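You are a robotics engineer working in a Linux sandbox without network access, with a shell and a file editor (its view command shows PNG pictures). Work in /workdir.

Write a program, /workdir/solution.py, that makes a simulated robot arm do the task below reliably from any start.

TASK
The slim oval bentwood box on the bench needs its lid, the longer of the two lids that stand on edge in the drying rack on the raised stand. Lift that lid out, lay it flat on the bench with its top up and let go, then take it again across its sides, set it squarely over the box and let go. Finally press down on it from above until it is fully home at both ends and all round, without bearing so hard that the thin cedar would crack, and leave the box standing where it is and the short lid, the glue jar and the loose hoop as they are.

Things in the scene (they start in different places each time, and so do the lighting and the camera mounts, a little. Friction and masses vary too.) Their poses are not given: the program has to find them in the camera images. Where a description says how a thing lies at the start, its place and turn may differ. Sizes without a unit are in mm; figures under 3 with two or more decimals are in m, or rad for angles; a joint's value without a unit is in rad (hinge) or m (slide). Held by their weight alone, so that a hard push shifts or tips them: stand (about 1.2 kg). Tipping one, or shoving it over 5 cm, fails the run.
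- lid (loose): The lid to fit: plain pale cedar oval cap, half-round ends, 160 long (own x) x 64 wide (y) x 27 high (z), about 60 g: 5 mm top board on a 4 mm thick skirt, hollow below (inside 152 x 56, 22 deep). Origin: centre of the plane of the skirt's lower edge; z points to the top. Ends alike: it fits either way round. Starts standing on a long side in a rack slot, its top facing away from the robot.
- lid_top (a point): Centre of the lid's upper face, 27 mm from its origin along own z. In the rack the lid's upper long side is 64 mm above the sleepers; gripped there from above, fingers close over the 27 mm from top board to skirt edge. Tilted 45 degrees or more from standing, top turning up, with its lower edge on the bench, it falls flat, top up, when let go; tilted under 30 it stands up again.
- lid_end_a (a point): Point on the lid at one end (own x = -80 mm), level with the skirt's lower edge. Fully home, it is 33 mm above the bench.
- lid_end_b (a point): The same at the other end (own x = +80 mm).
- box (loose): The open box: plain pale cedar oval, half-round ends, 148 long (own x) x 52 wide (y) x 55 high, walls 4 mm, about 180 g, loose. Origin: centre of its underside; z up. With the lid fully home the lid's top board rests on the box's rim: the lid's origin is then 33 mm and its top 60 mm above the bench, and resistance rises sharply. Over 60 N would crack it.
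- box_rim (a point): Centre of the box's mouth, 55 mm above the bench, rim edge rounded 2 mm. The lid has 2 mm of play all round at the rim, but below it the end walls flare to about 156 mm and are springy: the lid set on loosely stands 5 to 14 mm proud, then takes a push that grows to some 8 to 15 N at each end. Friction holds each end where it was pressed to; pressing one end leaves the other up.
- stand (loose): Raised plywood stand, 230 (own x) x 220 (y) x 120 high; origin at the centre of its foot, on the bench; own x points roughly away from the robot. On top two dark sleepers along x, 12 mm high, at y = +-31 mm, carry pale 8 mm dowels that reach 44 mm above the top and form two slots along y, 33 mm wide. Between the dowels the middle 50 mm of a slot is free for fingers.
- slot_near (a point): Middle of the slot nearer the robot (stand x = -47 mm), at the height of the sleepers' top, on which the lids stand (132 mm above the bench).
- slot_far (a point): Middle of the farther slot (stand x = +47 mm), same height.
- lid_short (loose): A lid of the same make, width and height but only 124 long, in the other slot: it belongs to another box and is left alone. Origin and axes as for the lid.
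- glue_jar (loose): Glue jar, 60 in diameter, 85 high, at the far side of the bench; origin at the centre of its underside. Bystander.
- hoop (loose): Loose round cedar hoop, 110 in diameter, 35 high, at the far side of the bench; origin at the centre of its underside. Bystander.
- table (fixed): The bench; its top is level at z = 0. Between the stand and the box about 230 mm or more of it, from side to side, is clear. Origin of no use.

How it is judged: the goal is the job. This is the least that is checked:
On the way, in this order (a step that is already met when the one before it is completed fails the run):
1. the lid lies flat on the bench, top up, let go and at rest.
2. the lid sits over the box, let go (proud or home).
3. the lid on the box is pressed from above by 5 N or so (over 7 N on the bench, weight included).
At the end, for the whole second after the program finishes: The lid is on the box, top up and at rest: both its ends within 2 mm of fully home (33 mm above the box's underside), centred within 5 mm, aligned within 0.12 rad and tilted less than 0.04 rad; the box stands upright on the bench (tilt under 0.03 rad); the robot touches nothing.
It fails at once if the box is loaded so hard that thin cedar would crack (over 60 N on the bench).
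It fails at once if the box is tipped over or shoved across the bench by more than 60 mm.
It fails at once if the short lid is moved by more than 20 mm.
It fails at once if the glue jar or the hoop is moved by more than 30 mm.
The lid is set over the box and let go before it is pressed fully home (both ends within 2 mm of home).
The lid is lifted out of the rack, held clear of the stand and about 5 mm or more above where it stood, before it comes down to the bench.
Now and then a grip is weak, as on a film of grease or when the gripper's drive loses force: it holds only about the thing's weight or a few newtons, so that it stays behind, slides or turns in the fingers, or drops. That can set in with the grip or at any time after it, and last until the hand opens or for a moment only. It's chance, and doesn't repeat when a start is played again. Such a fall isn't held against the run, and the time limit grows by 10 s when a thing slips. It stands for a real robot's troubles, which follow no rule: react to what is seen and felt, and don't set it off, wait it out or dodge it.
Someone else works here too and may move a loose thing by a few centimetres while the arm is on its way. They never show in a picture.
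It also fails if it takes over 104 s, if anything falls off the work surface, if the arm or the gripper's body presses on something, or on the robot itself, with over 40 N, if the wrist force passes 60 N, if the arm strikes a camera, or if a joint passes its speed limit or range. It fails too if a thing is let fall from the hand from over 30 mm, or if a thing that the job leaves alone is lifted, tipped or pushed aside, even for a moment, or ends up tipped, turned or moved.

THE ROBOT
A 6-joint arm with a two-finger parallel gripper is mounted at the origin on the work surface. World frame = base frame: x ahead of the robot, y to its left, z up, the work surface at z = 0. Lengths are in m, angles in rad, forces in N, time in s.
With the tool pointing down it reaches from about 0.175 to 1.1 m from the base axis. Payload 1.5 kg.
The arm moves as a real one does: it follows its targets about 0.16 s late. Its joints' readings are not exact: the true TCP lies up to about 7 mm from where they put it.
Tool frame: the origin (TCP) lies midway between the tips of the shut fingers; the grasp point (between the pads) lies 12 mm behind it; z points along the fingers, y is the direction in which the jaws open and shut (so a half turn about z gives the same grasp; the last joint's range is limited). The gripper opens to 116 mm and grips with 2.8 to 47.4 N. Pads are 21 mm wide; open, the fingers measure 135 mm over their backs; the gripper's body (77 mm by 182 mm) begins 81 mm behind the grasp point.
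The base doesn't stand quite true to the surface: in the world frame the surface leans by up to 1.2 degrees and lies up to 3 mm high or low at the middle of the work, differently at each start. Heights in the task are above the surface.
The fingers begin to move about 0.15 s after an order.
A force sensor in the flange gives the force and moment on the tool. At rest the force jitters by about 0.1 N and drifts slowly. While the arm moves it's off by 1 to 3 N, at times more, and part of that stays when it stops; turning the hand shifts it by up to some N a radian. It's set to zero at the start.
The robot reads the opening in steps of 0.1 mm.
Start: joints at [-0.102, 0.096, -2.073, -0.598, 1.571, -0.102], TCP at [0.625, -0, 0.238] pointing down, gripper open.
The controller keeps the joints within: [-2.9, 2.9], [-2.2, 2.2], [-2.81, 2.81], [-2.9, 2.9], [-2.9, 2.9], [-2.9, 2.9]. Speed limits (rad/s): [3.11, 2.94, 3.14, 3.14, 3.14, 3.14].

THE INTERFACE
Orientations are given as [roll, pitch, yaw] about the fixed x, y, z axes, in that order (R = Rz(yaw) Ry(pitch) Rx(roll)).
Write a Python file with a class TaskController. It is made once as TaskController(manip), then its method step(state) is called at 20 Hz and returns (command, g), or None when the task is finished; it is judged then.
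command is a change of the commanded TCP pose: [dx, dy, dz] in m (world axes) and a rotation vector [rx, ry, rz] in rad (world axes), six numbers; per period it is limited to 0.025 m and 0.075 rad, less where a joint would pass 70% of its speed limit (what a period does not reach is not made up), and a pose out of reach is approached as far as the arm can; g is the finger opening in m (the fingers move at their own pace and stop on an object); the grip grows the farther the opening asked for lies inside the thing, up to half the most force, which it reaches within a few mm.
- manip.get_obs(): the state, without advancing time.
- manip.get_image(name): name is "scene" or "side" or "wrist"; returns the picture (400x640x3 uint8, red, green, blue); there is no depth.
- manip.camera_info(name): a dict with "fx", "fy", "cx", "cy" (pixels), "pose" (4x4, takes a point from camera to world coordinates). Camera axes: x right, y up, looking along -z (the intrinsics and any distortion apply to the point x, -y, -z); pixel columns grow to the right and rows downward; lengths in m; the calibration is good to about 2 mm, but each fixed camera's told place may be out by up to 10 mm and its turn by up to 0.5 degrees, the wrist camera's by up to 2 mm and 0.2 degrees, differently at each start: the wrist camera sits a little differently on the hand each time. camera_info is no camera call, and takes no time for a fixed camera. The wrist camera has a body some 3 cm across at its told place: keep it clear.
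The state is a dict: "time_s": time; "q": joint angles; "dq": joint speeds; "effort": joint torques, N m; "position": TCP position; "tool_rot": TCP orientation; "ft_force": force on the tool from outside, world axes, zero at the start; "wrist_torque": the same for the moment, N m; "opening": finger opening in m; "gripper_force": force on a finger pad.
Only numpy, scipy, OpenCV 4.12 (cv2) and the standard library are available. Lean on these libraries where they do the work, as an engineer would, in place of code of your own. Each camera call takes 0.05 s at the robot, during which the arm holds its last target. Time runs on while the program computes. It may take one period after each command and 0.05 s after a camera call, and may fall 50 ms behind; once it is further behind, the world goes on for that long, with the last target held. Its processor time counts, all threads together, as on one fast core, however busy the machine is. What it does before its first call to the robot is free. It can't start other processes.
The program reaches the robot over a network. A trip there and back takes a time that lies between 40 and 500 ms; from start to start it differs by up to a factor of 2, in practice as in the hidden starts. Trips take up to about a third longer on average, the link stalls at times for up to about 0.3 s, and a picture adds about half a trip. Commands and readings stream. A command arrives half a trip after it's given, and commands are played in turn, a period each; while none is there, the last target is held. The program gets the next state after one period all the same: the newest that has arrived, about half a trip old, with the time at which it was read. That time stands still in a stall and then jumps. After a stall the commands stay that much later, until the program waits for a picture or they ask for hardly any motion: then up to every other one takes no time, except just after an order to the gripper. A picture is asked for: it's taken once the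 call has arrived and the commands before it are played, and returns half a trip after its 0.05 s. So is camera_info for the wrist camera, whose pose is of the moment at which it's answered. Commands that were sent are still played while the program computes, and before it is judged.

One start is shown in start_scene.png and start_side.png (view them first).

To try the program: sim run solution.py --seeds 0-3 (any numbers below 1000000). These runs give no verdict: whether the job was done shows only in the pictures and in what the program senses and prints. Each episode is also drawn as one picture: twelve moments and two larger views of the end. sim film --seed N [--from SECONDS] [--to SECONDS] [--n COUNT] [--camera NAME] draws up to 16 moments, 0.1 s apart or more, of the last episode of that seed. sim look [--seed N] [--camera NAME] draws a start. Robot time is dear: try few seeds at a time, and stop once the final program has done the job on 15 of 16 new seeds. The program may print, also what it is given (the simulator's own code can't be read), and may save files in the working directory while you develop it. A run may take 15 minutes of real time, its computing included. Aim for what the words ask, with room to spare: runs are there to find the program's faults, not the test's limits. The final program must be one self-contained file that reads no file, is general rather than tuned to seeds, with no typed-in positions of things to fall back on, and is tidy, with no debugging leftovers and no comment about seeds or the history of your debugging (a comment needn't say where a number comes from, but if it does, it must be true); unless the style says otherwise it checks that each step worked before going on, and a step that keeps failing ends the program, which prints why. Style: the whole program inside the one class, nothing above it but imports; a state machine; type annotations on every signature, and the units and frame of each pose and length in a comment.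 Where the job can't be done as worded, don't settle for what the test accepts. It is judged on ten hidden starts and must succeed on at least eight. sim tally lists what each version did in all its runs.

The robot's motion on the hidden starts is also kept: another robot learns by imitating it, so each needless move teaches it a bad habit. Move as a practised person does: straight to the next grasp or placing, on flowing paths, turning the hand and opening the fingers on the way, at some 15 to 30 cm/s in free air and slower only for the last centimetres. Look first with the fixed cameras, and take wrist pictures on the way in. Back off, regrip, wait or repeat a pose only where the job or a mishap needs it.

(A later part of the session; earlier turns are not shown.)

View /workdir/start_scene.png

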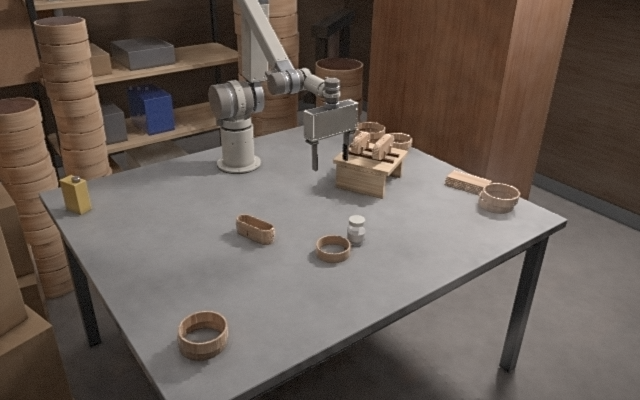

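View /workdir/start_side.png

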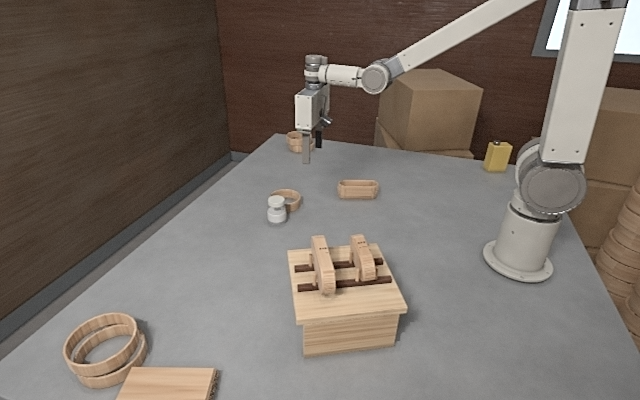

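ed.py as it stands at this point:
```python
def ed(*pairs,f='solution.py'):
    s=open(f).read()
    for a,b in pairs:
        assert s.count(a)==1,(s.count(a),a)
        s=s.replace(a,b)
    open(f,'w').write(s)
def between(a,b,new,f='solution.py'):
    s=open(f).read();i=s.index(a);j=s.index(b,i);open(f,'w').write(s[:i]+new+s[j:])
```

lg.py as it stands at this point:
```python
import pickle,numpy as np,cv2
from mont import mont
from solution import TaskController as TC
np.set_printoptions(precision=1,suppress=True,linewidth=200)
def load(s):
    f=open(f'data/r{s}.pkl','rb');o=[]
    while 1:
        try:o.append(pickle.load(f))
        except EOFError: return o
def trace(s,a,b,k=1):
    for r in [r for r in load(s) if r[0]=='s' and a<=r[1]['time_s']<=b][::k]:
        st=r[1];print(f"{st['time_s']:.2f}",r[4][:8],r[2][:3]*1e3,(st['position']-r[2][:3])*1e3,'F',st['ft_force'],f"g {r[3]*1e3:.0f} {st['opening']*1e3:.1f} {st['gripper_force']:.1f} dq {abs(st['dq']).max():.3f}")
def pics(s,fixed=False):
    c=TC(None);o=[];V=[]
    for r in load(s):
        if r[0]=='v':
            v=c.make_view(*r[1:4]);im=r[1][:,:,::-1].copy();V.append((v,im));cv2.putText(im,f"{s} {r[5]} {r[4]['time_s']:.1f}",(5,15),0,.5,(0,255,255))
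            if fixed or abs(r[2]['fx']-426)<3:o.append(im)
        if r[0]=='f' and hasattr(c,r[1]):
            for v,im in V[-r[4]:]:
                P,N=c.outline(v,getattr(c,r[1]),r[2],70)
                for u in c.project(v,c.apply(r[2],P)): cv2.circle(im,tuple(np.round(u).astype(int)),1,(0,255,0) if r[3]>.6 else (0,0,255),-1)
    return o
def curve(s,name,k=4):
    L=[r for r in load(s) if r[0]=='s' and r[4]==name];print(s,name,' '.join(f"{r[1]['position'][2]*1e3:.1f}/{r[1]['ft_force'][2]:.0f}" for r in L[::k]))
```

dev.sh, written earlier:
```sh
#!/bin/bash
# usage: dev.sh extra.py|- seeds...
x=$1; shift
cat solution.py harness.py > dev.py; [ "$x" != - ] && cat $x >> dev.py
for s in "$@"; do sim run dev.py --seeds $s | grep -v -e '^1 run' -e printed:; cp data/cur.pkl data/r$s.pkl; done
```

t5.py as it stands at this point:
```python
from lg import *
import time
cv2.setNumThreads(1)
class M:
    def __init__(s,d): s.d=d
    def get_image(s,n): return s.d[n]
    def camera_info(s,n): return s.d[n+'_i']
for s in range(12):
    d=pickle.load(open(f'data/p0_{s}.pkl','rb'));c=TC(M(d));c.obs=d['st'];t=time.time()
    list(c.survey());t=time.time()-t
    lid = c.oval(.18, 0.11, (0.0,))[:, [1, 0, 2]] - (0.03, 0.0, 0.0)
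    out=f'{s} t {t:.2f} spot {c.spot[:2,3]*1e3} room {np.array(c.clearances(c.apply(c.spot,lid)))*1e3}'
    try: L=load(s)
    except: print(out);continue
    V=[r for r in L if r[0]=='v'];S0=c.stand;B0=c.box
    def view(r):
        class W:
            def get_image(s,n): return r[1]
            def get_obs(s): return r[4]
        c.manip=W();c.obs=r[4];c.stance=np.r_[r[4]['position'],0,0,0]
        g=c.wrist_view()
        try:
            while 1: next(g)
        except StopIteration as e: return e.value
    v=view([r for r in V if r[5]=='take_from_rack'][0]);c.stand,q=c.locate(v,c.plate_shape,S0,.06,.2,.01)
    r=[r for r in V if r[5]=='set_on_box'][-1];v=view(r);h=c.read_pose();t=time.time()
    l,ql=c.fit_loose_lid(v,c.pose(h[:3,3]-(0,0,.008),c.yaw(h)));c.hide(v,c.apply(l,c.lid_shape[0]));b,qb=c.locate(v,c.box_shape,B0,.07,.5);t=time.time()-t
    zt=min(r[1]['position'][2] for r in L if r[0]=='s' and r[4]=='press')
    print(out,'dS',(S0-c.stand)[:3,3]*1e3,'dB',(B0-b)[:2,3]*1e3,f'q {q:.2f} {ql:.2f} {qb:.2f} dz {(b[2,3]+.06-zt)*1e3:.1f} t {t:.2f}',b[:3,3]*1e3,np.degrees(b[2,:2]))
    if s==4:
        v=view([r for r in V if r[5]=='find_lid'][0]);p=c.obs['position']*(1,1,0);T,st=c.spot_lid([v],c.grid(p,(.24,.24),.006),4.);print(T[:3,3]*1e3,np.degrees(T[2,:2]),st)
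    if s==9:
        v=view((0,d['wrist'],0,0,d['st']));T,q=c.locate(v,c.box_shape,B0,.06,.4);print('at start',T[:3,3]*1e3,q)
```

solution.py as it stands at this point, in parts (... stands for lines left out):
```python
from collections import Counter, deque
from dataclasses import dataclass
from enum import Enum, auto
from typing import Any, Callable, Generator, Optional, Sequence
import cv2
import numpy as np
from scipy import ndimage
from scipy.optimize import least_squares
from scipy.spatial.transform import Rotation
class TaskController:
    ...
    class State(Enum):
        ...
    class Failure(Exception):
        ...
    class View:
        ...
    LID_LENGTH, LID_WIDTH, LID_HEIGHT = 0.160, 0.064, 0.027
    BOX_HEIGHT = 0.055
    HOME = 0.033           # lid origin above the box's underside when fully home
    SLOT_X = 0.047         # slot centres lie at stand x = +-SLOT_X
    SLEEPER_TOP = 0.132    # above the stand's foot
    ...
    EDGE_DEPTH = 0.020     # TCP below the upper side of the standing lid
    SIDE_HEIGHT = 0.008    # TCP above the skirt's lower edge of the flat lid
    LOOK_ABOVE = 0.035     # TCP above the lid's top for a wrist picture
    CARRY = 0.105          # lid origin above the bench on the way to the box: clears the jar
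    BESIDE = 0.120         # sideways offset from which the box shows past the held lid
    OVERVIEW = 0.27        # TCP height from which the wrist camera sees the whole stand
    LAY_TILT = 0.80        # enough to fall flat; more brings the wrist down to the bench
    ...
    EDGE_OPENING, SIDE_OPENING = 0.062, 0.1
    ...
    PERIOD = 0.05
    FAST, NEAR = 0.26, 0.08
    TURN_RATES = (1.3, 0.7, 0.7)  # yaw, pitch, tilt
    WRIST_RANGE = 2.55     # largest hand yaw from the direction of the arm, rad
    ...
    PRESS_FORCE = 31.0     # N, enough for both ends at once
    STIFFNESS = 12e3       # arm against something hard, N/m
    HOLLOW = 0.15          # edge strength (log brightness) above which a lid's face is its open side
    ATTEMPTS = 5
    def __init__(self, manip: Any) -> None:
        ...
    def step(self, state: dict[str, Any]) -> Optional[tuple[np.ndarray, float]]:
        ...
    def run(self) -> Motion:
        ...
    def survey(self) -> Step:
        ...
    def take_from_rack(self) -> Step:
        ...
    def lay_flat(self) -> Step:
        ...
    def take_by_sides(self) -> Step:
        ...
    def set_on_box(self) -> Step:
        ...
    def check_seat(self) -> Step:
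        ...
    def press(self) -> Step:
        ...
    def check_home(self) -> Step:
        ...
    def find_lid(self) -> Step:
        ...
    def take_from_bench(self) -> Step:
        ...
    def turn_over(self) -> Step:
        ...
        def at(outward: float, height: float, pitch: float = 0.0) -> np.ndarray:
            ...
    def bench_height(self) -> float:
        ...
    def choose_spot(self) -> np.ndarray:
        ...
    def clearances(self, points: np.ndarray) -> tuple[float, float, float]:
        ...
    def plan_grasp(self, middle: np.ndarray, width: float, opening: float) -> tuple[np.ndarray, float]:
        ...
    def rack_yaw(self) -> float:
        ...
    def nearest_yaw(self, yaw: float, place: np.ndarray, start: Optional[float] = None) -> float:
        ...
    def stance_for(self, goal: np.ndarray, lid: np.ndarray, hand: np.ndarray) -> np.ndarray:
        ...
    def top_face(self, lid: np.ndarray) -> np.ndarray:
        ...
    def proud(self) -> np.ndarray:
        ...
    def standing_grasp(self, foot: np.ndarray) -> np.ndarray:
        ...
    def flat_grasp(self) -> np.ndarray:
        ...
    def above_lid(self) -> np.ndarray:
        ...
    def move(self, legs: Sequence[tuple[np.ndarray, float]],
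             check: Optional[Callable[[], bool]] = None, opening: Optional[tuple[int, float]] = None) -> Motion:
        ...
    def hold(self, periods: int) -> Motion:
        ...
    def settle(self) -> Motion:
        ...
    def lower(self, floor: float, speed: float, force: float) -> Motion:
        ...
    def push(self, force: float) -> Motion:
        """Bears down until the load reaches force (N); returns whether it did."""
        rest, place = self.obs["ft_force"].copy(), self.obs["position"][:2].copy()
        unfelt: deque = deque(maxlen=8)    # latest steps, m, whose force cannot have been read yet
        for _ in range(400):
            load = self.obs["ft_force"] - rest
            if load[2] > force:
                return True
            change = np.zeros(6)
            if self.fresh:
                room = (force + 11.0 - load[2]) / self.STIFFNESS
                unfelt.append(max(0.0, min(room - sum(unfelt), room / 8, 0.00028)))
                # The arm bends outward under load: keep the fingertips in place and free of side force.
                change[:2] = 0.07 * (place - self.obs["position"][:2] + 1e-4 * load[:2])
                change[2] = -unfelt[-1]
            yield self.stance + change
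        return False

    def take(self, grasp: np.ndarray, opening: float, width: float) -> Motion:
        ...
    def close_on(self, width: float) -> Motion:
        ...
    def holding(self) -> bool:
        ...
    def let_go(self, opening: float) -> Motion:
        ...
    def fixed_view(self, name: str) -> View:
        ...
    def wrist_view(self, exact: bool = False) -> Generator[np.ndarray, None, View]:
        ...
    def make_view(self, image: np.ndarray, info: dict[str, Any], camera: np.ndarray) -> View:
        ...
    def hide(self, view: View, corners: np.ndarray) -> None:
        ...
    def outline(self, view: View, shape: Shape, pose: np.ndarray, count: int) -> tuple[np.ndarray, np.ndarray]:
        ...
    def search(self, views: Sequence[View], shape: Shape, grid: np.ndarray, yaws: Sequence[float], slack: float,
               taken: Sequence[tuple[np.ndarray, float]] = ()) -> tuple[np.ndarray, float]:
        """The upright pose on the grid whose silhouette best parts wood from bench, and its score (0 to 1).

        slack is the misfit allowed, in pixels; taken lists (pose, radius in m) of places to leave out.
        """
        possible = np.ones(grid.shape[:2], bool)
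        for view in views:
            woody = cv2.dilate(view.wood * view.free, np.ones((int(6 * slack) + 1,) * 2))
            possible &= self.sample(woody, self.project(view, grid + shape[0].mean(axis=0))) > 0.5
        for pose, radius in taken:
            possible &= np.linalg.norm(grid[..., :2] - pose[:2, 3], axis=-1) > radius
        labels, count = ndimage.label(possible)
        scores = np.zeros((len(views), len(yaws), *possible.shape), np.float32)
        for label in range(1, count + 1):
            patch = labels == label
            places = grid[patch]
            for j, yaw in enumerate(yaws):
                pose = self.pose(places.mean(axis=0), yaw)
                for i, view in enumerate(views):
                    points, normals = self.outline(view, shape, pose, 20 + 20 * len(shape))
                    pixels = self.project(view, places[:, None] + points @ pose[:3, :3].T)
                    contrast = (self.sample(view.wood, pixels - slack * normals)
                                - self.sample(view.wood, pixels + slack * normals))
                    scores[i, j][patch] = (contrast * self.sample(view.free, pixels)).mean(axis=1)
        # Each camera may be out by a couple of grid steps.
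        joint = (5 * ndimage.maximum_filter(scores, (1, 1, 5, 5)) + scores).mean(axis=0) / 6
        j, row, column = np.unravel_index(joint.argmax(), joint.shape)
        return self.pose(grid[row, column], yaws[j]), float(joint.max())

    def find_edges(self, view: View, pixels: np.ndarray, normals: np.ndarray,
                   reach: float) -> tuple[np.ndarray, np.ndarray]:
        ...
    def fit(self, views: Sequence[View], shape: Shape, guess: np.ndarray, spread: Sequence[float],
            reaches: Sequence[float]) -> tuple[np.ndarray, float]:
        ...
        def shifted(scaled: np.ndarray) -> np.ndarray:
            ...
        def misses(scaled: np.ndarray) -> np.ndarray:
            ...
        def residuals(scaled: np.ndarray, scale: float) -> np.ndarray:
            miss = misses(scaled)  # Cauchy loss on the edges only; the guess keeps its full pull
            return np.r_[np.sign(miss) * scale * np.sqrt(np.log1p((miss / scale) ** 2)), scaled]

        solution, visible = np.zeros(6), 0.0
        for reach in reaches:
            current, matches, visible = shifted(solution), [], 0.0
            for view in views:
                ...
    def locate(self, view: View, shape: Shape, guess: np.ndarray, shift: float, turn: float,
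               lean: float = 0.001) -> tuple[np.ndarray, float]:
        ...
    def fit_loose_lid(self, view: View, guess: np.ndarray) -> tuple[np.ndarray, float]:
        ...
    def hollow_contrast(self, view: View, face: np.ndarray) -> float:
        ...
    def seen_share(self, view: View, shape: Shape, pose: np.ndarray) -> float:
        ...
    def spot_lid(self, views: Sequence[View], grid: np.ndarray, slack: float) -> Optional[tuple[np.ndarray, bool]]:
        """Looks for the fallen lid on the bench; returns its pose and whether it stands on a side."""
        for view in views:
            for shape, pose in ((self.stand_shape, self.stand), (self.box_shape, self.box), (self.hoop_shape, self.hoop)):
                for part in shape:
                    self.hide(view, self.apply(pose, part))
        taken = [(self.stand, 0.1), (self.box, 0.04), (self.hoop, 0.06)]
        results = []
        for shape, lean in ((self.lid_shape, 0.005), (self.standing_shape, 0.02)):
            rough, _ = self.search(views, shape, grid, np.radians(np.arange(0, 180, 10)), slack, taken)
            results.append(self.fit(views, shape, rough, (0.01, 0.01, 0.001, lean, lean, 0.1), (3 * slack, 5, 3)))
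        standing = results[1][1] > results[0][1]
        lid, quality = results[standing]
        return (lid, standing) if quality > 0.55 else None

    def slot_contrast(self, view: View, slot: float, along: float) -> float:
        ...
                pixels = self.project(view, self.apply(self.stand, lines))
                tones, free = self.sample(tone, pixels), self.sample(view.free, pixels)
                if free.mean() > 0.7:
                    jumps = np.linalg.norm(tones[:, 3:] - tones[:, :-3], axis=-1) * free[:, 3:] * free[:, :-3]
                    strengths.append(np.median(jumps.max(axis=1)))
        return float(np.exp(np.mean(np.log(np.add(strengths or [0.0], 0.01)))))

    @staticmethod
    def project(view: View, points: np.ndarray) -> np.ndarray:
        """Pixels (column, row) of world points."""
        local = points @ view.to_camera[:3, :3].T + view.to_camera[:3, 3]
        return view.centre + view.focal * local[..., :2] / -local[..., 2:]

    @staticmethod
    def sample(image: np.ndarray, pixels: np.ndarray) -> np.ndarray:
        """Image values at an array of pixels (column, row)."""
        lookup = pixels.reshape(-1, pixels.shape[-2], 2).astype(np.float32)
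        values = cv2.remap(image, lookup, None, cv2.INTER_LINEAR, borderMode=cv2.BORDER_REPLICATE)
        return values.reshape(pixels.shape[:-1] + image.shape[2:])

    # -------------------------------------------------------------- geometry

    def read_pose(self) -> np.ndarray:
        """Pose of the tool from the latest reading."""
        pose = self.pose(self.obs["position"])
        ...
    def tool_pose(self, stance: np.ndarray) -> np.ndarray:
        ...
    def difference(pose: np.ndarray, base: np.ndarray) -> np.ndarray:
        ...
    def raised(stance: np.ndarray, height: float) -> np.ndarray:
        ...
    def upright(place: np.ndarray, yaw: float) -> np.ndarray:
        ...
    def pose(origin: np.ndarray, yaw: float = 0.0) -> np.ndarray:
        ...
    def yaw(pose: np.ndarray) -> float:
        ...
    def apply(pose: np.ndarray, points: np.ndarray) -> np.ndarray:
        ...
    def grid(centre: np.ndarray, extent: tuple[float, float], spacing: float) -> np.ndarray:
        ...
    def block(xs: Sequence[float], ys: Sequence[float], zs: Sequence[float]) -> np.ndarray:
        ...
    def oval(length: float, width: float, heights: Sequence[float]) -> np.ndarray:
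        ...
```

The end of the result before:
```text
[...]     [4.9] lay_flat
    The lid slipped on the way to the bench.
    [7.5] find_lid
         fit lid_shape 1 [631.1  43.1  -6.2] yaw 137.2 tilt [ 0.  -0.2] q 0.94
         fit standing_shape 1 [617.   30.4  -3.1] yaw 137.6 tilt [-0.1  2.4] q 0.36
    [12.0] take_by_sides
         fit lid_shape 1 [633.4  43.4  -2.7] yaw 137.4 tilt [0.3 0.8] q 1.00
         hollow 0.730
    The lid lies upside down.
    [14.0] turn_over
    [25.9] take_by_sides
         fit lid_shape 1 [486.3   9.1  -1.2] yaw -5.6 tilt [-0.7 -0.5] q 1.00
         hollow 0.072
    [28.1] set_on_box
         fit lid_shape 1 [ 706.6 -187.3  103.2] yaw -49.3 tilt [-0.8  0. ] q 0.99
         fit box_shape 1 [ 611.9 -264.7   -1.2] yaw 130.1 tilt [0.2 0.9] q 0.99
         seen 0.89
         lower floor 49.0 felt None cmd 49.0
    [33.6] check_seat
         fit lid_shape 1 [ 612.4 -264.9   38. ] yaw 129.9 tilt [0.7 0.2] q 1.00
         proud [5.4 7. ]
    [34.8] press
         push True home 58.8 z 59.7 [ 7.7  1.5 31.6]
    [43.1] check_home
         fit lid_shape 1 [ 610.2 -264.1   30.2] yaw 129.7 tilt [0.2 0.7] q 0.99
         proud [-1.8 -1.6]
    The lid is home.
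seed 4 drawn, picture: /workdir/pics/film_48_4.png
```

```bash
cd /workdir; sed -i 's/34<=s._n<40/24<=s._n<30/' f2.py; ./dev.sh f2.py 10 | grep -v stand_ | head -24; awk 'length>120{print FILENAME": "FNR}' solution.py; sed -n 1,560p solution.py
```

```text
seed 10: ran (28.61 s, 0.31 s of it while the program computed)
  peaks (forces smoothed over 0.04 s; joint_speed as a share of its limit): {'wrist_N': 35.87, 'joint_speed': 0.49}
    [0.0] survey
         fit box_shape 2 [ 603.  -326.4   -0.1] yaw 108.0 tilt [0. 0.] q 0.93
    [0.0] take_from_rack
         fit plate_shape 1 [443.1 168.8  -5. ] yaw 25.0 tilt [-1.   0.5] q 1.00
         ends 0.051
         ends 0.598
    [4.3] lay_flat
    The lid slipped on the way to the bench.
    [6.6] find_lid
         fit lid_shape 1 [ 459.6 -186.9   -5.5] yaw 110.7 tilt [ 0.1 -0. ] q 1.00
         fit standing_shape 1 [ 472.8 -177.9   -2. ] yaw 110.7 tilt [0.1 0.2] q 0.33
    [10.4] take_by_sides
         fit lid_shape 1 [ 461.6 -186.9   -3. ] yaw 110.6 tilt [0.5 1.1] q 1.00
         hollow 0.036
    [12.5] set_on_box
         fit lid_shape 1 [ 490.8 -360.7  103. ] yaw -72.0 tilt [-0.7 -0.1] q 0.99
         fit box_shape 1 [ 595.5 -339.5   -6.4] yaw 107.2 tilt [0.4 1.1] q 0.99
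         seen 0.87
         lower floor 44.4 felt None cmd 44.4
    [17.6] check_seat
         fit lid_shape 1 [ 597.  -339.6   33.4] yaw 107.1 tilt [0.9 1.2] q 1.00
         proud [6.2 7.6]
solution.py: 833
from collections import Counter, deque
from dataclasses import dataclass
from enum import Enum, auto
from typing import Any, Callable, Generator, Optional, Sequence

import cv2
import numpy as np
from scipy import ndimage
from scipy.optimize import least_squares
from scipy.spatial.transform import Rotation


class TaskController:
    """Takes the long lid from the rack, lays it flat, sets it on the box and presses it home.

    Lengths are in m, angles in rad, forces in N and times in s. Unless a comment names
    another frame, everything is in the world (base) frame as the joint readings give it.
    A *pose* is a 4x4 matrix from a thing's own frame to the world frame.
    A *stance* is a TCP target [x, y, z, yaw, pitch, tilt]: the hand points down, is turned by
    yaw about world z, then pitched about its jaw axis, then tilted about its own x axis.
    A *shape* is a list of convex parts, each an (n, 3) array of corners in the thing's own frame.
    Each state is a generator that yields one stance per period and returns the next state.
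    """

    class State(Enum):
        SURVEY = auto()
        TAKE_FROM_RACK = auto()
        LAY_FLAT = auto()
        TAKE_BY_SIDES = auto()
        SET_ON_BOX = auto()
        CHECK_SEAT = auto()
        PRESS = auto()
        CHECK_HOME = auto()
        FIND_LID = auto()
        TAKE_FROM_BENCH = auto()
        TURN_OVER = auto()
        DONE = auto()

    class Failure(Exception):
        """The job cannot go on; the message says why."""

    @dataclass
    class View:
        """One picture with its camera."""
        to_camera: np.ndarray  # 4x4, world frame to camera frame, m
        focal: np.ndarray      # (fx, -fy), pixels
        centre: np.ndarray     # (cx, cy), pixels
        colour: np.ndarray     # smoothed red, green, blue
        wood: np.ndarray       # 1 on wood, 0 on the grey bench
        warmth: np.ndarray     # excess of red over the bench's colour; steepest at a wood edge
        free: np.ndarray       # 1 where the hand does not hide the scene

    Shape = list[np.ndarray]
    Motion = Generator[np.ndarray, None, Any]
    Step = Generator[np.ndarray, None, State]

    # Things, in their own frames, m.
    LID_LENGTH, LID_WIDTH, LID_HEIGHT = 0.160, 0.064, 0.027
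    BOX_HEIGHT = 0.055
    HOME = 0.033           # lid origin above the box's underside when fully home
    SLOT_X = 0.047         # slot centres lie at stand x = +-SLOT_X
    SLEEPER_TOP = 0.132    # above the stand's foot

    # Grasps and heights, m, and the tilt for laying down, rad.
    EDGE_DEPTH = 0.020     # TCP below the upper side of the standing lid
    SIDE_HEIGHT = 0.008    # TCP above the skirt's lower edge of the flat lid
    LOOK_ABOVE = 0.035     # TCP above the lid's top for a wrist picture
    CARRY = 0.105          # lid origin above the bench on the way to the box: clears the jar
    BESIDE = 0.120         # sideways offset from which the box shows past the held lid
    OVERVIEW = 0.27        # TCP height from which the wrist camera sees the whole stand
    LAY_TILT = 0.80        # enough to fall flat; more brings the wrist down to the bench

    # Finger openings, m.
    EDGE_OPENING, SIDE_OPENING = 0.062, 0.1

    # Motion: period in s, speeds in m/s and rad/s.
    PERIOD = 0.05
    FAST, NEAR = 0.26, 0.08
    TURN_RATES = (1.3, 0.7, 0.7)  # yaw, pitch, tilt
    WRIST_RANGE = 2.55     # largest hand yaw from the direction of the arm, rad

    # Pressing.
    PRESS_FORCE = 31.0     # N, enough for both ends at once
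    STIFFNESS = 12e3       # arm against something hard, N/m

    HOLLOW = 0.15          # edge strength (log brightness) above which a lid's face is its open side
    ATTEMPTS = 5

    def __init__(self, manip: Any) -> None:
        self.manip = manip
        self.obs: dict[str, Any] = {}
        self.fresh = True                  # whether the last reading is newer than the one before
        self.stance = np.zeros(6)          # last commanded stance
        self.target = np.eye(4)            # tool pose that the robot has been given so far
        self.opening = 0.116               # commanded finger opening, m
        self.wrist_info: dict[str, Any] = {}
        self.mount = np.eye(4)             # wrist camera frame to tool frame, m
        self.stand = np.eye(4)             # poses of the things as last seen
        self.box = np.eye(4)
        self.hoop = np.eye(4)
        self.lid = np.eye(4)
        self.spot = np.eye(4)              # where the lid's lower edge meets the bench; x points outward
        self.in_hand = np.zeros(3)         # origin of the lid held by its sides, tool frame, m
        self.facing = 0.0                  # heading of the standing lid's top, rad
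        self.press_at = 0.0                # where to press next, along the lid's own x, m
        self.touched_rim = False           # whether the last try at setting the lid on met the rim
        self.slot: Optional[float] = None  # stand x of the long lid's slot, m
        self.left_rack = False             # whether the lid is known to be out of the rack
        self.visits: Counter = Counter()
        self.machine = self.run()

        top = self.block((-0.115, 0.115), (-0.11, 0.11), (0.105, 0.12))
        legs = [self.block((-0.1, 0.1), (side * 0.085, side * 0.1), (0.0, 0.105)) for side in (-1, 1)]
        apron = self.block((-0.09, 0.09), (-0.085, 0.085), (0.085, 0.105))
        on_edge = self.oval(0.142, self.LID_WIDTH, (-0.0135, 0.0135))[:, [2, 0, 1]]
        racked = [on_edge + (side * self.SLOT_X, 0.0, 0.164) for side in (-1, 1)]
        self.plate_shape = [top]
        self.stand_shape = [top, apron, *legs, *racked]
        # The box as its silhouette shows it: foot, flare and rounded rim.
        self.box_shape = [np.vstack([self.oval(0.1465, 0.051, (0.0,)), self.oval(0.156, 0.05, (0.033,)),
                                     self.oval(0.1476, 0.0524, (0.053,)), self.oval(0.1464, 0.0512, (0.0544,))])]
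        self.hoop_shape = [self.oval(0.11, 0.11, (0.0, 0.035))]
        self.lid_shape = [self.oval(self.LID_LENGTH, self.LID_WIDTH, (0.0, self.LID_HEIGHT))]
        # The lid on a long side: origin under its middle, x along its length, its faces toward +-y.
        self.standing_shape = [self.lid_shape[0][:, [0, 2, 1]] + (0.0, -self.LID_HEIGHT / 2, self.LID_WIDTH / 2)]

    def step(self, state: dict[str, Any]) -> Optional[tuple[np.ndarray, float]]:
        """Runs the state machine for one period."""
        if not self.obs:
            self.stance = self.upright(state["position"], state["tool_rot"][2])
            self.target = self.tool_pose(self.stance)
        self.fresh = state["time_s"] > self.obs.get("time_s", -1.0)
        self.obs = state
        stance = next(self.machine, None)
        if stance is None:
            return None
        target = self.tool_pose(stance)
        command = self.difference(target, self.target)
        self.stance, self.target = stance.copy(), target
        return command, self.opening

    def run(self) -> Motion:
        """The state machine: each state is handled by the method of the same name."""
        state = self.State.SURVEY
        try:
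            while state is not self.State.DONE:
                self.visits[state] += 1
                if self.visits[state] > self.ATTEMPTS:
                    raise self.Failure(f"it did not work in {self.ATTEMPTS} attempts")
                state = yield from getattr(self, state.name.lower())()
        except self.Failure as failure:
            print(f"Stopped in {state.name}: {failure}")

    # ---------------------------------------------------------------- states

    def survey(self) -> Step:
        """Finds the stand, the box and the hoop with the fixed cameras."""
        views = [self.fixed_view(name) for name in ("scene", "side")]
        grid = self.grid(np.array([0.6, 0.0, 0.0]), (0.35, 0.5), 0.01)
        loose = (0.02, 0.02, 1e-4, 1e-4, 1e-4, 0.2)
        stand, stand_score = self.search(views, self.stand_shape, grid, np.radians(np.arange(-72, 73, 12)), 2.0)
        box, box_score = self.search(views, self.box_shape, grid, np.radians(np.arange(0, 180, 15)), 2.0,
                                     [(stand, 0.25)])
        if min(stand_score, box_score) < 0.2:
            print("The stand or the box does not show in the fixed cameras.")
            yield from self.hold(4)
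            return self.State.SURVEY
        self.hoop, _ = self.search(views, self.hoop_shape, grid, [0.0], 2.0, [(stand, 0.16), (box, 0.09)])
        self.stand, _ = self.fit(views, self.stand_shape, stand, loose, (6, 4))
        self.box, _ = self.fit(views, self.box_shape, box, loose, (6, 4))
        if not self.wrist_info:
            self.wrist_info = self.manip.camera_info("wrist")
            self.mount = np.linalg.inv(self.read_pose()) @ self.wrist_info["pose"]
        self.spot = self.choose_spot()
        return self.State.TAKE_FROM_RACK

    def take_from_rack(self) -> Step:
        """Looks down on the rack and grips the longer lid from above."""
        self.opening = 0.116
        yield from self.move([(self.upright([*self.stand[:2, 3], self.OVERVIEW], self.rack_yaw()), self.FAST)])
        view = yield from self.wrist_view()
        stand, quality = self.locate(view, self.plate_shape, self.stand, 0.06, 0.2, lean=0.01)
        if quality < 0.6:
            print("The stand does not show clearly under the hand.")
            return self.State.SURVEY
        self.stand = stand
        self.spot = self.choose_spot()
        if self.slot is None:
            # Only the long lid reaches this far along its slot.
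            near, far = (self.slot_contrast(view, side * self.SLOT_X, 0.070) for side in (-1, 1))
            if max(near, far) < 1.6 * min(near, far):
                print("The long lid cannot be told from the short one.")
                return self.State.TAKE_FROM_RACK
            self.slot = self.SLOT_X if far > near else -self.SLOT_X
        elif self.slot_contrast(view, self.slot, 0.0) < 0.14 or self.visits[self.State.TAKE_FROM_RACK] > 3:
            print("The lid is not to be had from its slot.")
            self.left_rack = True
            return self.State.FIND_LID
        self.facing = self.yaw(stand)
        grasp = self.standing_grasp(stand @ self.pose([self.slot, 0.0, self.SLEEPER_TOP]))
        if not (yield from self.take(grasp, self.EDGE_OPENING, self.LID_HEIGHT)):
            return self.State.TAKE_FROM_RACK
        return self.State.LAY_FLAT

    def lay_flat(self) -> Step:
        """Carries the standing lid to the clear spot, tilts it onto its lower edge and lets it settle top up."""
        start, outward = self.stance.copy(), self.spot[:3, 0]
        side = np.sign(np.sin(start[3] - self.facing))
        sin, cos = np.sin(self.LAY_TILT), np.cos(self.LAY_TILT)
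        width, half = self.LID_WIDTH - self.EDGE_DEPTH, self.LID_HEIGHT / 2
        height = width * cos + half * sin   # TCP above the lid's lower edge
        touch = self.spot[:3, 3] + outward * (half * cos - width * sin)
        touch[2] = self.bench_height() + height
        down = np.array([*touch, self.yaw(self.spot) + side * np.pi / 2, 0.0, -side * self.LAY_TILT])
        clear = self.raised(start, 0.08)    # the lid passes over the dowels and the short lid
        over = clear + np.array([0.65, 0.65, 0.0, 0.65, 0.0, 0.6]) * (down - clear)
        high = self.raised(down, min(0.15, clear[2] - down[2] - 0.03)) * (1.0, 1.0, 1.0, 1.0, 1.0, 0.87)
        held = yield from self.move(
            [(self.raised(start, 0.035), 0.12), (clear, self.FAST), (over, self.FAST), (high, self.FAST),
             (self.raised(down, 0.035), 0.22), (self.raised(down, 0.006), self.NEAR)], self.holding)
        if not held:
            print("The lid slipped on the way to the bench.")
            return self.State.FIND_LID
        yield from self.hold(3)
        self.left_rack = True
        felt = yield from self.lower(down[2] - 0.012, 0.015, 2.5)
        yield from self.let_go(0.062)
        self.lid = self.pose(self.spot[:3, 3] - outward * self.LID_WIDTH / 2, down[3])
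        self.lid[2, 3] = self.bench_height() if felt is None else felt - height
        back = self.stance.copy()
        back[:3] -= 0.035 * self.tool_pose(back)[:3, 2]
        back[5] *= 0.8
        yield from self.move([(back, self.NEAR), (self.above_lid(), self.FAST)], opening=(12, self.SIDE_OPENING))
        return self.State.TAKE_BY_SIDES

    def take_by_sides(self) -> Step:
        """Checks how the flat lid lies and grips it across its sides."""
        view = yield from self.wrist_view()
        lid, quality = self.locate(view, self.lid_shape, self.lid, 0.06, 0.5)
        if quality < 0.65:
            print("The lid does not lie flat where it was left.")
            return self.State.FIND_LID
        self.lid = lid
        hollow = self.hollow_contrast(view, self.top_face(lid)) > self.HOLLOW
        grasp, opening = self.plan_grasp(self.flat_grasp(), self.LID_WIDTH, self.SIDE_OPENING)
        self.in_hand = self.apply(np.linalg.inv(self.tool_pose(grasp)), lid[:3, 3])
        if not (yield from self.take(grasp, opening, self.LID_WIDTH)):
            return self.State.TAKE_BY_SIDES
        if hollow:
            print("The lid lies upside down.")
            return self.State.TURN_OVER
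        return self.State.SET_ON_BOX

    def set_on_box(self) -> Step:
        """Brings the lid beside the box, sights both in one picture, sets the lid on and lets go."""
        # Of the box's two long sides, take the one toward the hand and, in doubt, toward the robot.
        aside = self.box[:3, 1] * np.sign(self.box[:2, 1] @ (0.8 * self.stance[:2] - self.box[:2, 3]))
        place = self.box[:3, 3] + self.BESIDE * aside
        place[2] = self.bench_height() + self.CARRY + self.SIDE_HEIGHT
< truncated lines 285-325 >
...et_go(self.SIDE_OPENING)
        return self.State.CHECK_SEAT

    def check_seat(self) -> Step:
        """Checks that the lid, let go, sits over the box with its skirt below the rim at both ends."""
        self.opening = self.SIDE_OPENING
        self.lid = self.box @ self.pose([0.0, 0.0, self.HOME + 0.009])
        yield from self.move([(self.above_lid(), 0.15)])
        view = yield from self.wrist_view()
        lid, quality = self.fit_loose_lid(view, self.lid)
        if quality < 0.6:
            print("The lid does not show on the box.")
            return self.State.FIND_LID
        self.lid = lid
        if self.proud().max() < 0.019 and np.linalg.norm(lid[:2, 3] - self.box[:2, 3]) < 0.012:
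            self.press_at = 0.0
            return self.State.PRESS
        print("The lid sits askew on the box.")
        self.in_hand = np.array([0.0, 0.0, self.SIDE_HEIGHT])
        if not (yield from self.take(self.flat_grasp(), self.SIDE_OPENING, self.LID_WIDTH)):
            return self.State.CHECK_SEAT
        return self.State.SET_ON_BOX

    def press(self) -> Step:
        """Presses on the lid's top with the shut fingers until it resists hard."""
        self.opening = 0.0
        top = self.apply(self.top_face(self.lid), np.array([self.press_at, 0.0, 0.0]))
        ready = self.upright(top + (0.0, 0.0, 0.004), self.stance[3])
        yield from self.move([(self.raised(ready, 0.012), self.NEAR), (ready, 0.035)])
        yield from self.settle()
        firm = yield from self.push(self.PRESS_FORCE if self.press_at == 0.0 else 0.8 * self.PRESS_FORCE)
        if not firm:
            raise self.Failure("the lid gives no firm resistance")
        self.lid[:3, :3] = self.box[:3, :3]
        self.lid[2, 3] = self.obs["position"][2] - self.LID_HEIGHT
        unbent = ready.copy()
        unbent[2] = self.obs["position"][2]
        yield from self.move([(unbent, 0.04), (self.above_lid(), 0.12)])
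        return self.State.CHECK_HOME

    def check_home(self) -> Step:
        """Checks that both ends are down, and has an end that stands up pressed again."""
        view = yield from self.wrist_view()
        lid, quality = self.fit_loose_lid(view, self.lid)
        if quality < 0.6:
            return self.State.CHECK_SEAT
        self.lid = lid
        proud = self.proud()
        if proud.mean() > 0.008:
            print("The lid has not gone down over the box.")
            return self.State.CHECK_SEAT
        if np.ptp(proud) > 0.003 and self.visits[self.State.PRESS] < 3:
            print("One end of the lid stands up.")
            self.press_at = 0.05 if proud[1] > proud[0] else -0.05
            return self.State.PRESS
        if np.ptp(proud) > 0.005:
            raise self.Failure("one end of the lid stays up")
        print("The lid is home.")
        return self.State.DONE

    def find_lid(self) -> Step:
        """Rises over the place where the lid was lost and finds how it has come to rest."""
        lost = self.obs["position"].copy()
        self.opening = 0.116
        risen = self.stance.copy()
        risen[2] = max(risen[2], self.OVERVIEW - 0.04)
        if not self.left_rack and self.clearances(lost[None])[0] < 0.03:
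            yield from self.move([(risen, 0.2)])
            return self.State.TAKE_FROM_RACK
        aim = (lost + self.spot[:3, 3]) / 2 if self.clearances(lost[None])[0] < 0.03 else lost
        yield from self.move([(risen, self.FAST), (self.upright([*aim[:2], self.OVERVIEW], risen[3]), self.FAST)])
        views = [(yield from self.wrist_view())]
        found = self.spot_lid(views, self.grid(np.array([*aim[:2], self.bench_height()]), (0.24, 0.24), 0.006), 4.0)
        if found is None:
            views = [self.fixed_view(name) for name in ("scene", "side")]
            found = self.spot_lid(views, self.grid(self.spot[:3, 3], (0.35, 0.55), 0.01), 2.0)
        if found is None and not self.left_rack:
            return self.State.TAKE_FROM_RACK
        if found is None:
            raise self.Failure("the lid does not show on the bench")
        self.lid, standing = found
        if standing:
            return self.State.TAKE_FROM_BENCH
        self.opening = self.SIDE_OPENING
        above = self.above_lid()
        yield from self.move([(self.raised(above, 0.15), self.FAST), (above, 0.2)])
        return self.State.TAKE_BY_SIDES

    def take_from_bench(self) -> Step:
        """Sees which way the lid, standing on the bench after a fall, faces and grips it from above."""
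        aside = self.lid[:3, 1] * np.sign(self.lid[:2, 1] @ (self.stance[:2] - self.lid[:2, 3]))
        place = self.lid[:3, 3] + 0.19 * aside + (0.0, 0.0, 0.22)
        yield from self.move([(self.upright(place, self.nearest_yaw(self.yaw(self.lid), place)), self.FAST)])
        view = yield from self.wrist_view()
        lid, quality = self.locate(view, self.standing_shape, self.lid, 0.04, 0.3, lean=0.01)
        if quality < 0.65:
            return self.State.FIND_LID
        toward = np.sign(lid[:3, 1] @ aside)
        face = lid @ self.pose([0.0, toward * self.LID_HEIGHT / 2, self.LID_WIDTH / 2])
        hollow = self.hollow_contrast(view, face[:, [0, 2, 1, 3]]) > self.HOLLOW
        self.lid, self.facing = lid, self.yaw(lid) + (-toward if hollow else toward) * np.pi / 2
        grasp, opening = self.plan_grasp(self.standing_grasp(lid), self.LID_HEIGHT, self.EDGE_OPENING)
        if not (yield from self.take(grasp, opening, self.LID_HEIGHT)):
            return self.State.TAKE_FROM_BENCH
        return self.State.LAY_FLAT

    def turn_over(self) -> Step:
        """Turns the lid, held upside down by its sides, end over end at the clear spot."""
        def at(outward: float, height: float, pitch: float = 0.0) -> np.ndarray:
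            """Stance in the spot's upright plane: TCP outward of the spot and above the bench (m), pitch (rad)."""
            return np.array([*self.apply(self.spot, np.array([outward, 0.0, bench + height])),
                             self.yaw(self.spot), pitch, 0.0])

        bench = (self.lid[2, 3] + self.bench_height()) / 2
        middle = -0.05 - self.in_hand[0]
        held = yield from self.move([(self.raised(self.stance, 0.2), self.FAST), (at(middle, 0.19), self.FAST),
                                     (at(middle, 0.04), self.FAST), (at(middle, 0.012), self.NEAR)], self.holding)
        if not held:
            return self.State.FIND_LID
        yield from self.let_go(0.09)
        # Take it near its inner end with the hand leaning back, and swing the outer end down and under.
        yield from self.move([(at(-0.08, 0.014, -0.68), self.NEAR)])
        if not (yield from self.close_on(self.LID_WIDTH)):
            return self.State.FIND_LID
        swing = [(at(-0.09, 0.09, -0.3), 0.15), (at(-0.13, 0.15, 0.3), 0.15), (at(-0.16, 0.135, 1.3), 0.15)]
        # That end then trails on the bench, which turns the lid in the fingers until it lies flat.
        glide = [(at(outward, height, pitch), self.NEAR) for outward, height, pitch in (
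            (-0.135, 0.112, 1.3), (-0.09, 0.09, 1.2), (-0.055, 0.06, 0.8), (-0.03, 0.035, 0.4), (-0.02, 0.012, 0.0))]
        if not (yield from self.move(swing + glide, self.holding)):
            return self.State.FIND_LID
        yield from self.let_go(self.SIDE_OPENING)
        self.lid = self.spot @ self.pose([-0.055, 0.0, bench])
        yield from self.move([(self.above_lid(), 0.15)])
        return self.State.TAKE_BY_SIDES

    # -------------------------------------------------------------- planning

    def bench_height(self) -> float:
        """World z of the bench near the middle of the work, m."""
        return float(self.stand[2, 3]) / 3

    def choose_spot(self) -> np.ndarray:
        """Pose on the bench between stand and box with room for the lid, the leaning hand and the wrist."""
        # Outline of what comes low, in the spot's frame, m.
        lid = self.oval(self.LID_LENGTH + 0.02, 0.11, (0.0,))[:, [1, 0, 2]] - (0.03, 0.0, 0.0)
        arm = np.array([(x, y, 0.0) for x in np.arange(-0.32, -0.05, 0.03) for y in (-0.09, 0.09)])
        footprint = np.vstack([lid, arm])
        bearings = [np.arctan2(thing[1, 3], thing[0, 3]) for thing in (self.stand, self.box)]
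        best, best_score = np.eye(4), -np.inf
        for bearing in np.linspace(*bearings, 31):
            for reach in (0.555, 0.58):
                spot = self.pose(reach * np.array([np.cos(bearing), np.sin(bearing), 0.0]), bearing - 0.1)
                room = min(self.clearances(self.apply(spot, footprint)))
                if room > best_score:
                    best, best_score = spot, room
        return best

    def clearances(self, points: np.ndarray) -> tuple[float, float, float]:
        """Least level distance of world points from the stand, the box and the hoop, m."""
        by_stand, by_box = (np.abs(self.apply(np.linalg.inv(thing), points)[:, :2]) for thing in (self.stand, self.box))
        return ((by_stand - (0.115, 0.11)).max(axis=1).min(),
                np.linalg.norm(np.maximum(by_box - (0.052, 0.0), 0.0), axis=1).min() - 0.026,
                np.linalg.norm(points[:, :2] - self.hoop[:2, 3], axis=1).min() - 0.055)

    def plan_grasp(self, middle: np.ndarray, width: float, opening: float) -> tuple[np.ndarray, float]:
        """The stance and opening (m) nearest to the given ones that keep the hand off the other things.

        The stance middle is for the middle of a lid that is width (m) wide between the jaws.
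        """
        body = np.array([(x, y, 0.0) for x in (-0.039, 0.039) for y in np.linspace(-0.091, 0.091, 7)])
        best, best_room = (middle, opening), -np.inf
        for shift in (0.0, 0.02, -0.02, 0.035, -0.035):
            for gap in (opening, width + 0.012):
                stance = middle + shift * np.array([np.cos(middle[3]), np.sin(middle[3]), 0.0, 0.0, 0.0, 0.0])
                hand = self.tool_pose(stance)
                fingers = self.block((-0.011, 0.011), (-gap / 2 - 0.012, -gap / 2, gap / 2, gap / 2 + 0.012), (0.0,))
                room = min(*self.clearances(self.apply(hand, fingers)), self.clearances(self.apply(hand, body))[0])
                if room > 0.008:
                    return stance, gap
                if room > best_room:
                    best, best_room = (stance, gap), room
        if best_room < -0.002:
            raise self.Failure("the lid has fallen where the hand has no room to take it")
        return best

    def rack_yaw(self) -> float:
        """Of the two hand yaws that suit the rack, the one with less turning over the whole job, rad."""
        costs = {}
        for quarter in (np.pi / 2, -np.pi / 2):
            rack, lay = self.yaw(self.stand) + quarter, self.yaw(self.spot) + quarter
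            box = self.nearest_yaw(self.yaw(self.box), self.box[:3, 3], lay)
            if abs(rack - np.arctan2(self.stand[1, 3], self.stand[0, 3]) + 0.12) < self.WRIST_RANGE + 0.15:
                costs[rack] = abs(rack - self.stance[3]) + abs(box - lay)
        return min(costs, key=costs.get)

    def nearest_yaw(self, yaw: float, place: np.ndarray, start: Optional[float] = None) -> float:
        """The hand yaw, equal to yaw up to half turns, nearest to start that the wrist reaches at place."""
        start = self.stance[3] if start is None else start
        arm = np.arctan2(place[1], place[0]) - 0.12
        options = yaw + np.pi * np.arange(-3, 4)
        limit = max(self.WRIST_RANGE, min(abs(start - arm) + 0.15, 2.82))
        options = options[np.abs(options - arm) < limit]
        return float(options[np.abs(options - start).argmin()])

    def stance_for(self, goal: np.ndarray, lid: np.ndarray, hand: np.ndarray) -> np.ndarray:
        """The stance that puts the lid, seen at pose lid with the tool at pose hand, at the pose goal."""
        stance = self.stance.copy()
        stance[3] += (self.yaw(goal) - self.yaw(lid) + np.pi / 2) % np.pi - np.pi / 2
        pitch = np.arcsin(lid[2, 0])
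        stance[4] = pitch if abs(pitch) > 0.04 else 0.0  # a lid that has turned in the fingers is levelled
        in_hand = self.apply(np.linalg.inv(hand), lid[:3, 3])
        stance[:3] = goal[:3, 3] - self.tool_pose(stance)[:3, :3] @ in_hand
        return stance

    def top_face(self, lid: np.ndarray) -> np.ndarray:
        """Pose of the middle of the lid's top face."""
        return lid @ self.pose([0.0, 0.0, self.LID_HEIGHT])

    def proud(self) -> np.ndarray:
        """Height of the lid's -x and +x ends above fully home, m."""
        ends = self.apply(self.lid, np.array([[-0.5, 0.0, 0.0], [0.5, 0.0, 0.0]]) * self.LID_LENGTH)
        return self.apply(np.linalg.inv(self.box), ends)[:, 2] - self.HOME

    def standing_grasp(self, foot: np.ndarray) -> np.ndarray:
        """The stance that grips from above the lid standing on the origin of the pose foot."""
        place = self.apply(foot, np.array([0.0, 0.0, self.LID_WIDTH - self.EDGE_DEPTH]))
        return self.upright(place, self.nearest_yaw(self.facing + np.pi / 2, place))

    def flat_grasp(self) -> np.ndarray:
        """The stance that grips the lid, top up, across the middle of its sides."""
        place = self.apply(self.lid, np.array([0.0, 0.0, self.SIDE_HEIGHT]))
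        return self.upright(place, self.nearest_yaw(self.yaw(self.lid), place))

    def above_lid(self) -> np.ndarray:
        """The stance from which the wrist camera sees the whole flat lid."""
        place = self.lid[:3, 3] + (0.0, 0.0, self.LID_HEIGHT + self.LOOK_ABOVE)
        return self.upright(place, self.nearest_yaw(self.yaw(self.lid), place))

    # ---------------------------------------------------------------- motion

    def move(self, legs: Sequence[tuple[np.ndarray, float]],
             check: Optional[Callable[[], bool]] = None, opening: Optional[tuple[int, float]] = None) -> Motion:
        """Flows through (stance, speed in m/s) legs; brakes and returns False if check fails."""
        points = np.array([self.stance] + [stance for stance, _ in legs])
        change = np.diff(points, axis=0)
        durations = np.maximum(np.linalg.norm(change[:, :3], axis=1) / [speed for _, speed in legs],
                               np.linalg.norm(change[:, 3:] / self.TURN_RATES, axis=1))
        times = np.r_[0.0, np.cumsum(durations + 1e-6)]
        ticks = np.arange(-3, times[-1] / self.PERIOD + 4) * self.PERIOD
        path = np.column_stack([np.interp(ticks, times, axis) for axis in points.T])
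        path = ndimage.convolve1d(path, np.array([1, 2, 2.5, 2.5, 2.5, 2, 1]) / 13.5, axis=0, mode="nearest")
        for tick, stance in enumerate(path[1:]):
            if opening is not None and tick >= opening[0]:
                self.opening = opening[1]
            if check is not None and not check():
                velocity = stance - self.stance
                for share in (0.75, 0.5, 0.25):
                    yield self.stance + share * velocity
                return False
            yield stance
        return True
```

```bash
cd /workdir; python3 - <<'E'
from ed import *
ed(("""        lid, quality = self.fit_loose_lid(view, self.lid)
        if quality < 0.6:
            print("The lid does not show on the box.")
""","""        lid, quality = self.fit_loose_lid(view, self.lid)
        if quality < 0.7:
            across, _ = self.locate(view, self.lid_shape, self.lid @ self.pose([0.0, 0.0, 0.01]), 0.06, 0.5, lean=0.02)
            lid, quality = self.fit_loose_lid(view, across)
        if quality < 0.55 or lid[2, 3] < self.box[2, 3] + 0.02:
            print("The lid does not show on the box.")
"""),
("""            raise self.Failure("the lid gives no firm resistance")
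""","""            print("The fingers met no firm resistance.")
            return self.State.CHECK_SEAT
"""),
("""        if np.ptp(proud) > 0.003 and self.visits[self.State.PRESS] < 3:
            print("One end of the lid stands up.")""","""        excess = max(np.ptp(proud), proud.max())
        if excess > 0.003 and self.visits[self.State.PRESS] < 3:
            print("An end of the lid stands up.")"""),
("""        if np.ptp(proud) > 0.005:
            raise self.Failure("one end of the lid stays up")""","""        if excess > 0.004:
            raise self.Failure("an end of the lid stays up")"""),
("""        for _ in range(400):
            load = self.obs["ft_force"] - rest
            if load[2] > force:
                return True
""","""        floor = self.obs["position"][2] - 0.025
        for _ in range(300):
            load = self.obs["ft_force"] - rest
            if load[2] > force:
                return True
            if self.obs["position"][2] < floor:
                break
"""),
("""        self.opening = self.SIDE_OPENING
        self.lid = self.box @ self.pose([0.0, 0.0, self.HOME + 0.009])
        yield from self.move([(self.above_lid(), 0.15)])
""","""        self.opening = self.SIDE_OPENING
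        self.lid = self.box @ self.pose([0.0, 0.0, self.HOME + 0.009])
        yield from self.move([(self.raised(self.above_lid(), 0.005), 0.15)])
"""),
("self.let_go(0.062)","self.let_go(self.EDGE_OPENING)"),
("""            for shape, pose in ((self.stand_shape, self.stand), (self.box_shape, self.box), (self.hoop_shape, self.hoop)):
""","""            for shape, pose in known:
"""),
("""        for view in views:
            for shape, pose in known""","""        known = (self.stand_shape, self.stand), (self.box_shape, self.box), (self.hoop_shape, self.hoop)
        for view in views:
            for shape, pose in known"""),
('''brakes and returns False if check fails."""''','''brakes and returns False if check fails.

        opening, as (period, width in m), sets the fingers on the way.
        """'''),
("    STIFFNESS = 12e3       # arm against something hard, N/m","    STIFFNESS = 12e3       # allowed for between the arm and the seated lid, N/m"),
("""        # Of the box's two""","""        # Of the box's two"""),
('''        """World z of the bench near the middle of the work, m."""''','''        """World z of the bench near the middle of the work, m, where it is nearer zero than at the stand."""'''),
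("        top = self.block((-0.115","        # Shapes, each in the thing's own frame, m; the racked lids are of the mean length.\n        top = self.block((-0.115"),
("""        grid = self.grid(np.array([0.6, 0.0, 0.0]), (0.35, 0.5), 0.01)
        loose = (0.02, 0.02, 1e-4, 1e-4, 1e-4, 0.2)
""","""        grid = self.grid(np.array([0.6, 0.0, 0.0]), (0.35, 0.5), 0.01)  # the whole work area, world frame, m
        loose = (0.02, 0.02, 1e-4, 1e-4, 1e-4, 0.2)                     # free only in x, y (m) and yaw (rad)
"""),
("        arm = np.arctan2(place[1], place[0]) - 0.12\n","        arm = self.arm_heading(place)\n"),
("abs(rack - np.arctan2(self.stand[1, 3], self.stand[0, 3]) + 0.12)","abs(rack - self.arm_heading(self.stand[:3, 3]))"),
("""                spot = self.pose(reach * np.array([np.cos(bearing), np.sin(bearing), 0.0]), bearing - 0.1)
""","""                place = reach * np.array([np.cos(bearing), np.sin(bearing), 0.0])
                spot = self.pose(place, self.arm_heading(place))
"""),
("for reach in (0.555, 0.58):","for reach in (0.555, 0.58):  # from the base axis, m; any nearer, the wrist folds to its limit"),
("""    @staticmethod
    def difference(""",'''    @staticmethod
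    def arm_heading(place: np.ndarray) -> float:
        """Heading (rad) of the arm's plane, which runs 0.064 m beside the base axis, with the TCP at place (m)."""
        return float(np.arctan2(place[1], place[0]) - np.arcsin(min(0.064 / np.hypot(place[0], place[1]), 1.0)))

    @staticmethod
    def difference('''),
)
E
cat > t7.py <<'E'
from lg import *
for s in range(12):
    d=pickle.load(open(f'data/p0_{s}.pkl','rb'));c=TC(None)
    V=[c.make_view(d[n],d[n+'_i'],d[n+'_i']['pose']) for n in('scene','side')];g=c.grid(np.array([.6,0,0]),(.35,.5),.01)
    S,a=c.search(V,c.stand_shape,g,np.radians(np.arange(-72,73,12)),2.);_,a2=c.search(V,c.stand_shape,g,np.radians(np.arange(-72,73,12)),2.,[(S,.06)])
    Y=np.radians(np.arange(0,180,15));B,b=c.search(V,c.box_shape,g,Y,2.,[(S,.25)]);_,b2=c.search(V,c.box_shape,g,Y,2.,[(S,.15),(B,.08)])
    H,h=c.search(V,c.hoop_shape,g,[0.],2.,[(S,.16)]);_,h2=c.search(V,c.hoop_shape,g,[0.],2.,[(S,.16),(H,.08)])
    print(s,*[f'{x:.2f}' for x in(a,a2,b,b2,h,h2)],H[:2,3]*1e3)
E
python3 t7.py
cat > f3.py <<'E'

_B2=TaskController
class TaskController(_B2):
    def stance_for(s,*a):
        r=super().stance_for(*a);s._k=getattr(s,'_k',0)+1
        if s._k==1: r[:3]+=s.box[:3,1]*.022
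        if s._k==2: r[:3]+=s.box[:3,0]*.028
        return r
E
./dev.sh f3.py 12 | grep -v stand_
```

```text
0 0.47 0.18 0.86 0.40 0.70 0.47 [700. -50.]
1 0.46 0.23 0.77 0.39 0.71 0.55 [800. -70.]
2 0.40 0.18 0.83 0.40 0.76 0.59 [740.  50.]
3 0.46 0.20 0.86 0.42 0.86 0.48 [ 800. -100.]
4 0.51 0.18 0.81 0.43 0.76 0.40 [760. -40.]
5 0.37 0.21 0.84 0.45 0.92 0.31 [750.  30.]
6 0.50 0.20 0.83 0.38 0.56 0.52 [710.  80.]
7 0.44 0.19 0.75 0.46 0.89 0.34 [ 700. -110.]
8 0.42 0.23 0.79 0.39 0.82 0.41 [800.  40.]
9 0.49 0.17 0.63 0.39 0.65 0.28 [710. -10.]
10 0.62 0.23 0.88 0.45 0.96 0.38 [770.  60.]
11 0.42 0.25 0.85 0.44 0.87 0.36 [750.  10.]
seed 12: ran (37.29 s, 0.72 s of it while the program computed)
  peaks (forces smoothed over 0.04 s; joint_speed as a share of its limit): {'wrist_N': 56.24, 'joint_speed': 0.51}
    [0.0] survey
         fit box_shape 2 [449.4 149.9  -0.2] yaw 149.1 tilt [ 0. -0.] q 0.79
    [0.0] take_from_rack
         fit plate_shape 1 [ 570.9 -186.7   -2.7] yaw 4.7 tilt [ 0.2 -0.6] q 0.96
         ends 0.170
         ends 0.055
    [4.5] lay_flat
         lower floor 27.4 felt 48.6 cmd 43.9
    [9.9] take_by_sides
         fit lid_shape 1 [596.8 167.6   6.9] yaw -61.0 tilt [ 0.6 -0.2] q 0.06
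    The lid does not lie flat where it was left.
    [10.4] find_lid
         fit lid_shape 1 [622.3 146.3  -4.5] yaw 98.3 tilt [ 0.  -0.5] q 0.90
         fit standing_shape 1 [396.5 145.2  -1.3] yaw 140.9 tilt [-1.3 -0.9] q 0.64
    [13.5] take_by_sides
         fit lid_shape 1 [621.2 147.1  -2.3] yaw 97.8 tilt [-0.6 -0.1] q 1.00
         hollow 0.590
    The lid lies upside down.
    [15.6] turn_over
    The grip is not firm.
    [21.2] find_lid
         fit lid_shape 1 [529.  143.7   0.9] yaw 7.7 tilt [0.1 0. ] q 0.80
         fit standing_shape 1 [395.9 150.5  -1.6] yaw 143.0 tilt [-1.8 -2. ] q 0.57
    [25.3] take_by_sides
         fit lid_shape 1 [528.4 145.7   9.4] yaw 6.5 tilt [ 0.2 -0.6] q 0.62
    The lid does not lie flat where it was left.
    [25.7] find_lid
         fit lid_shape 1 [530.5 144.8   0.7] yaw 7.5 tilt [0.1 0. ] q 0.80
         fit standing_shape 1 [396.9 153.8  -1.5] yaw 142.9 tilt [-1.9 -3.2] q 0.60
    [28.7] take_by_sides
         fit lid_shape 1 [528.4 140.9   8.3] yaw 12.8 tilt [ 0.  -0.6] q 0.63
    The lid does not lie flat where it was left.
    [29.4] find_lid
         fit lid_shape 1 [530.2 144.6   0.8] yaw 7.6 tilt [0.1 0. ] q 0.81
         fit standing_shape 1 [396.5 153.7  -1.5] yaw 143.0 tilt [-2.  -3.1] q 0.59
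    [32.3] take_by_sides
         fit lid_shape 1 [529.4 140.8   9.8] yaw 12.8 tilt [ 0.  -0.6] q 0.63
    The lid does not lie flat where it was left.
    [32.9] find_lid
         fit lid_shape 1 [530.3 144.6   0.8] yaw 7.7 tilt [0.1 0. ] q 0.80
         fit standing_shape 1 [396.9 153.8  -1.4] yaw 142.8 tilt [-1.8 -3.2] q 0.61
    Stopped in TAKE_BY_SIDES: it did not work in 5 attempts
seed 12 drawn, picture: /workdir/pics/film_50_12.png
```

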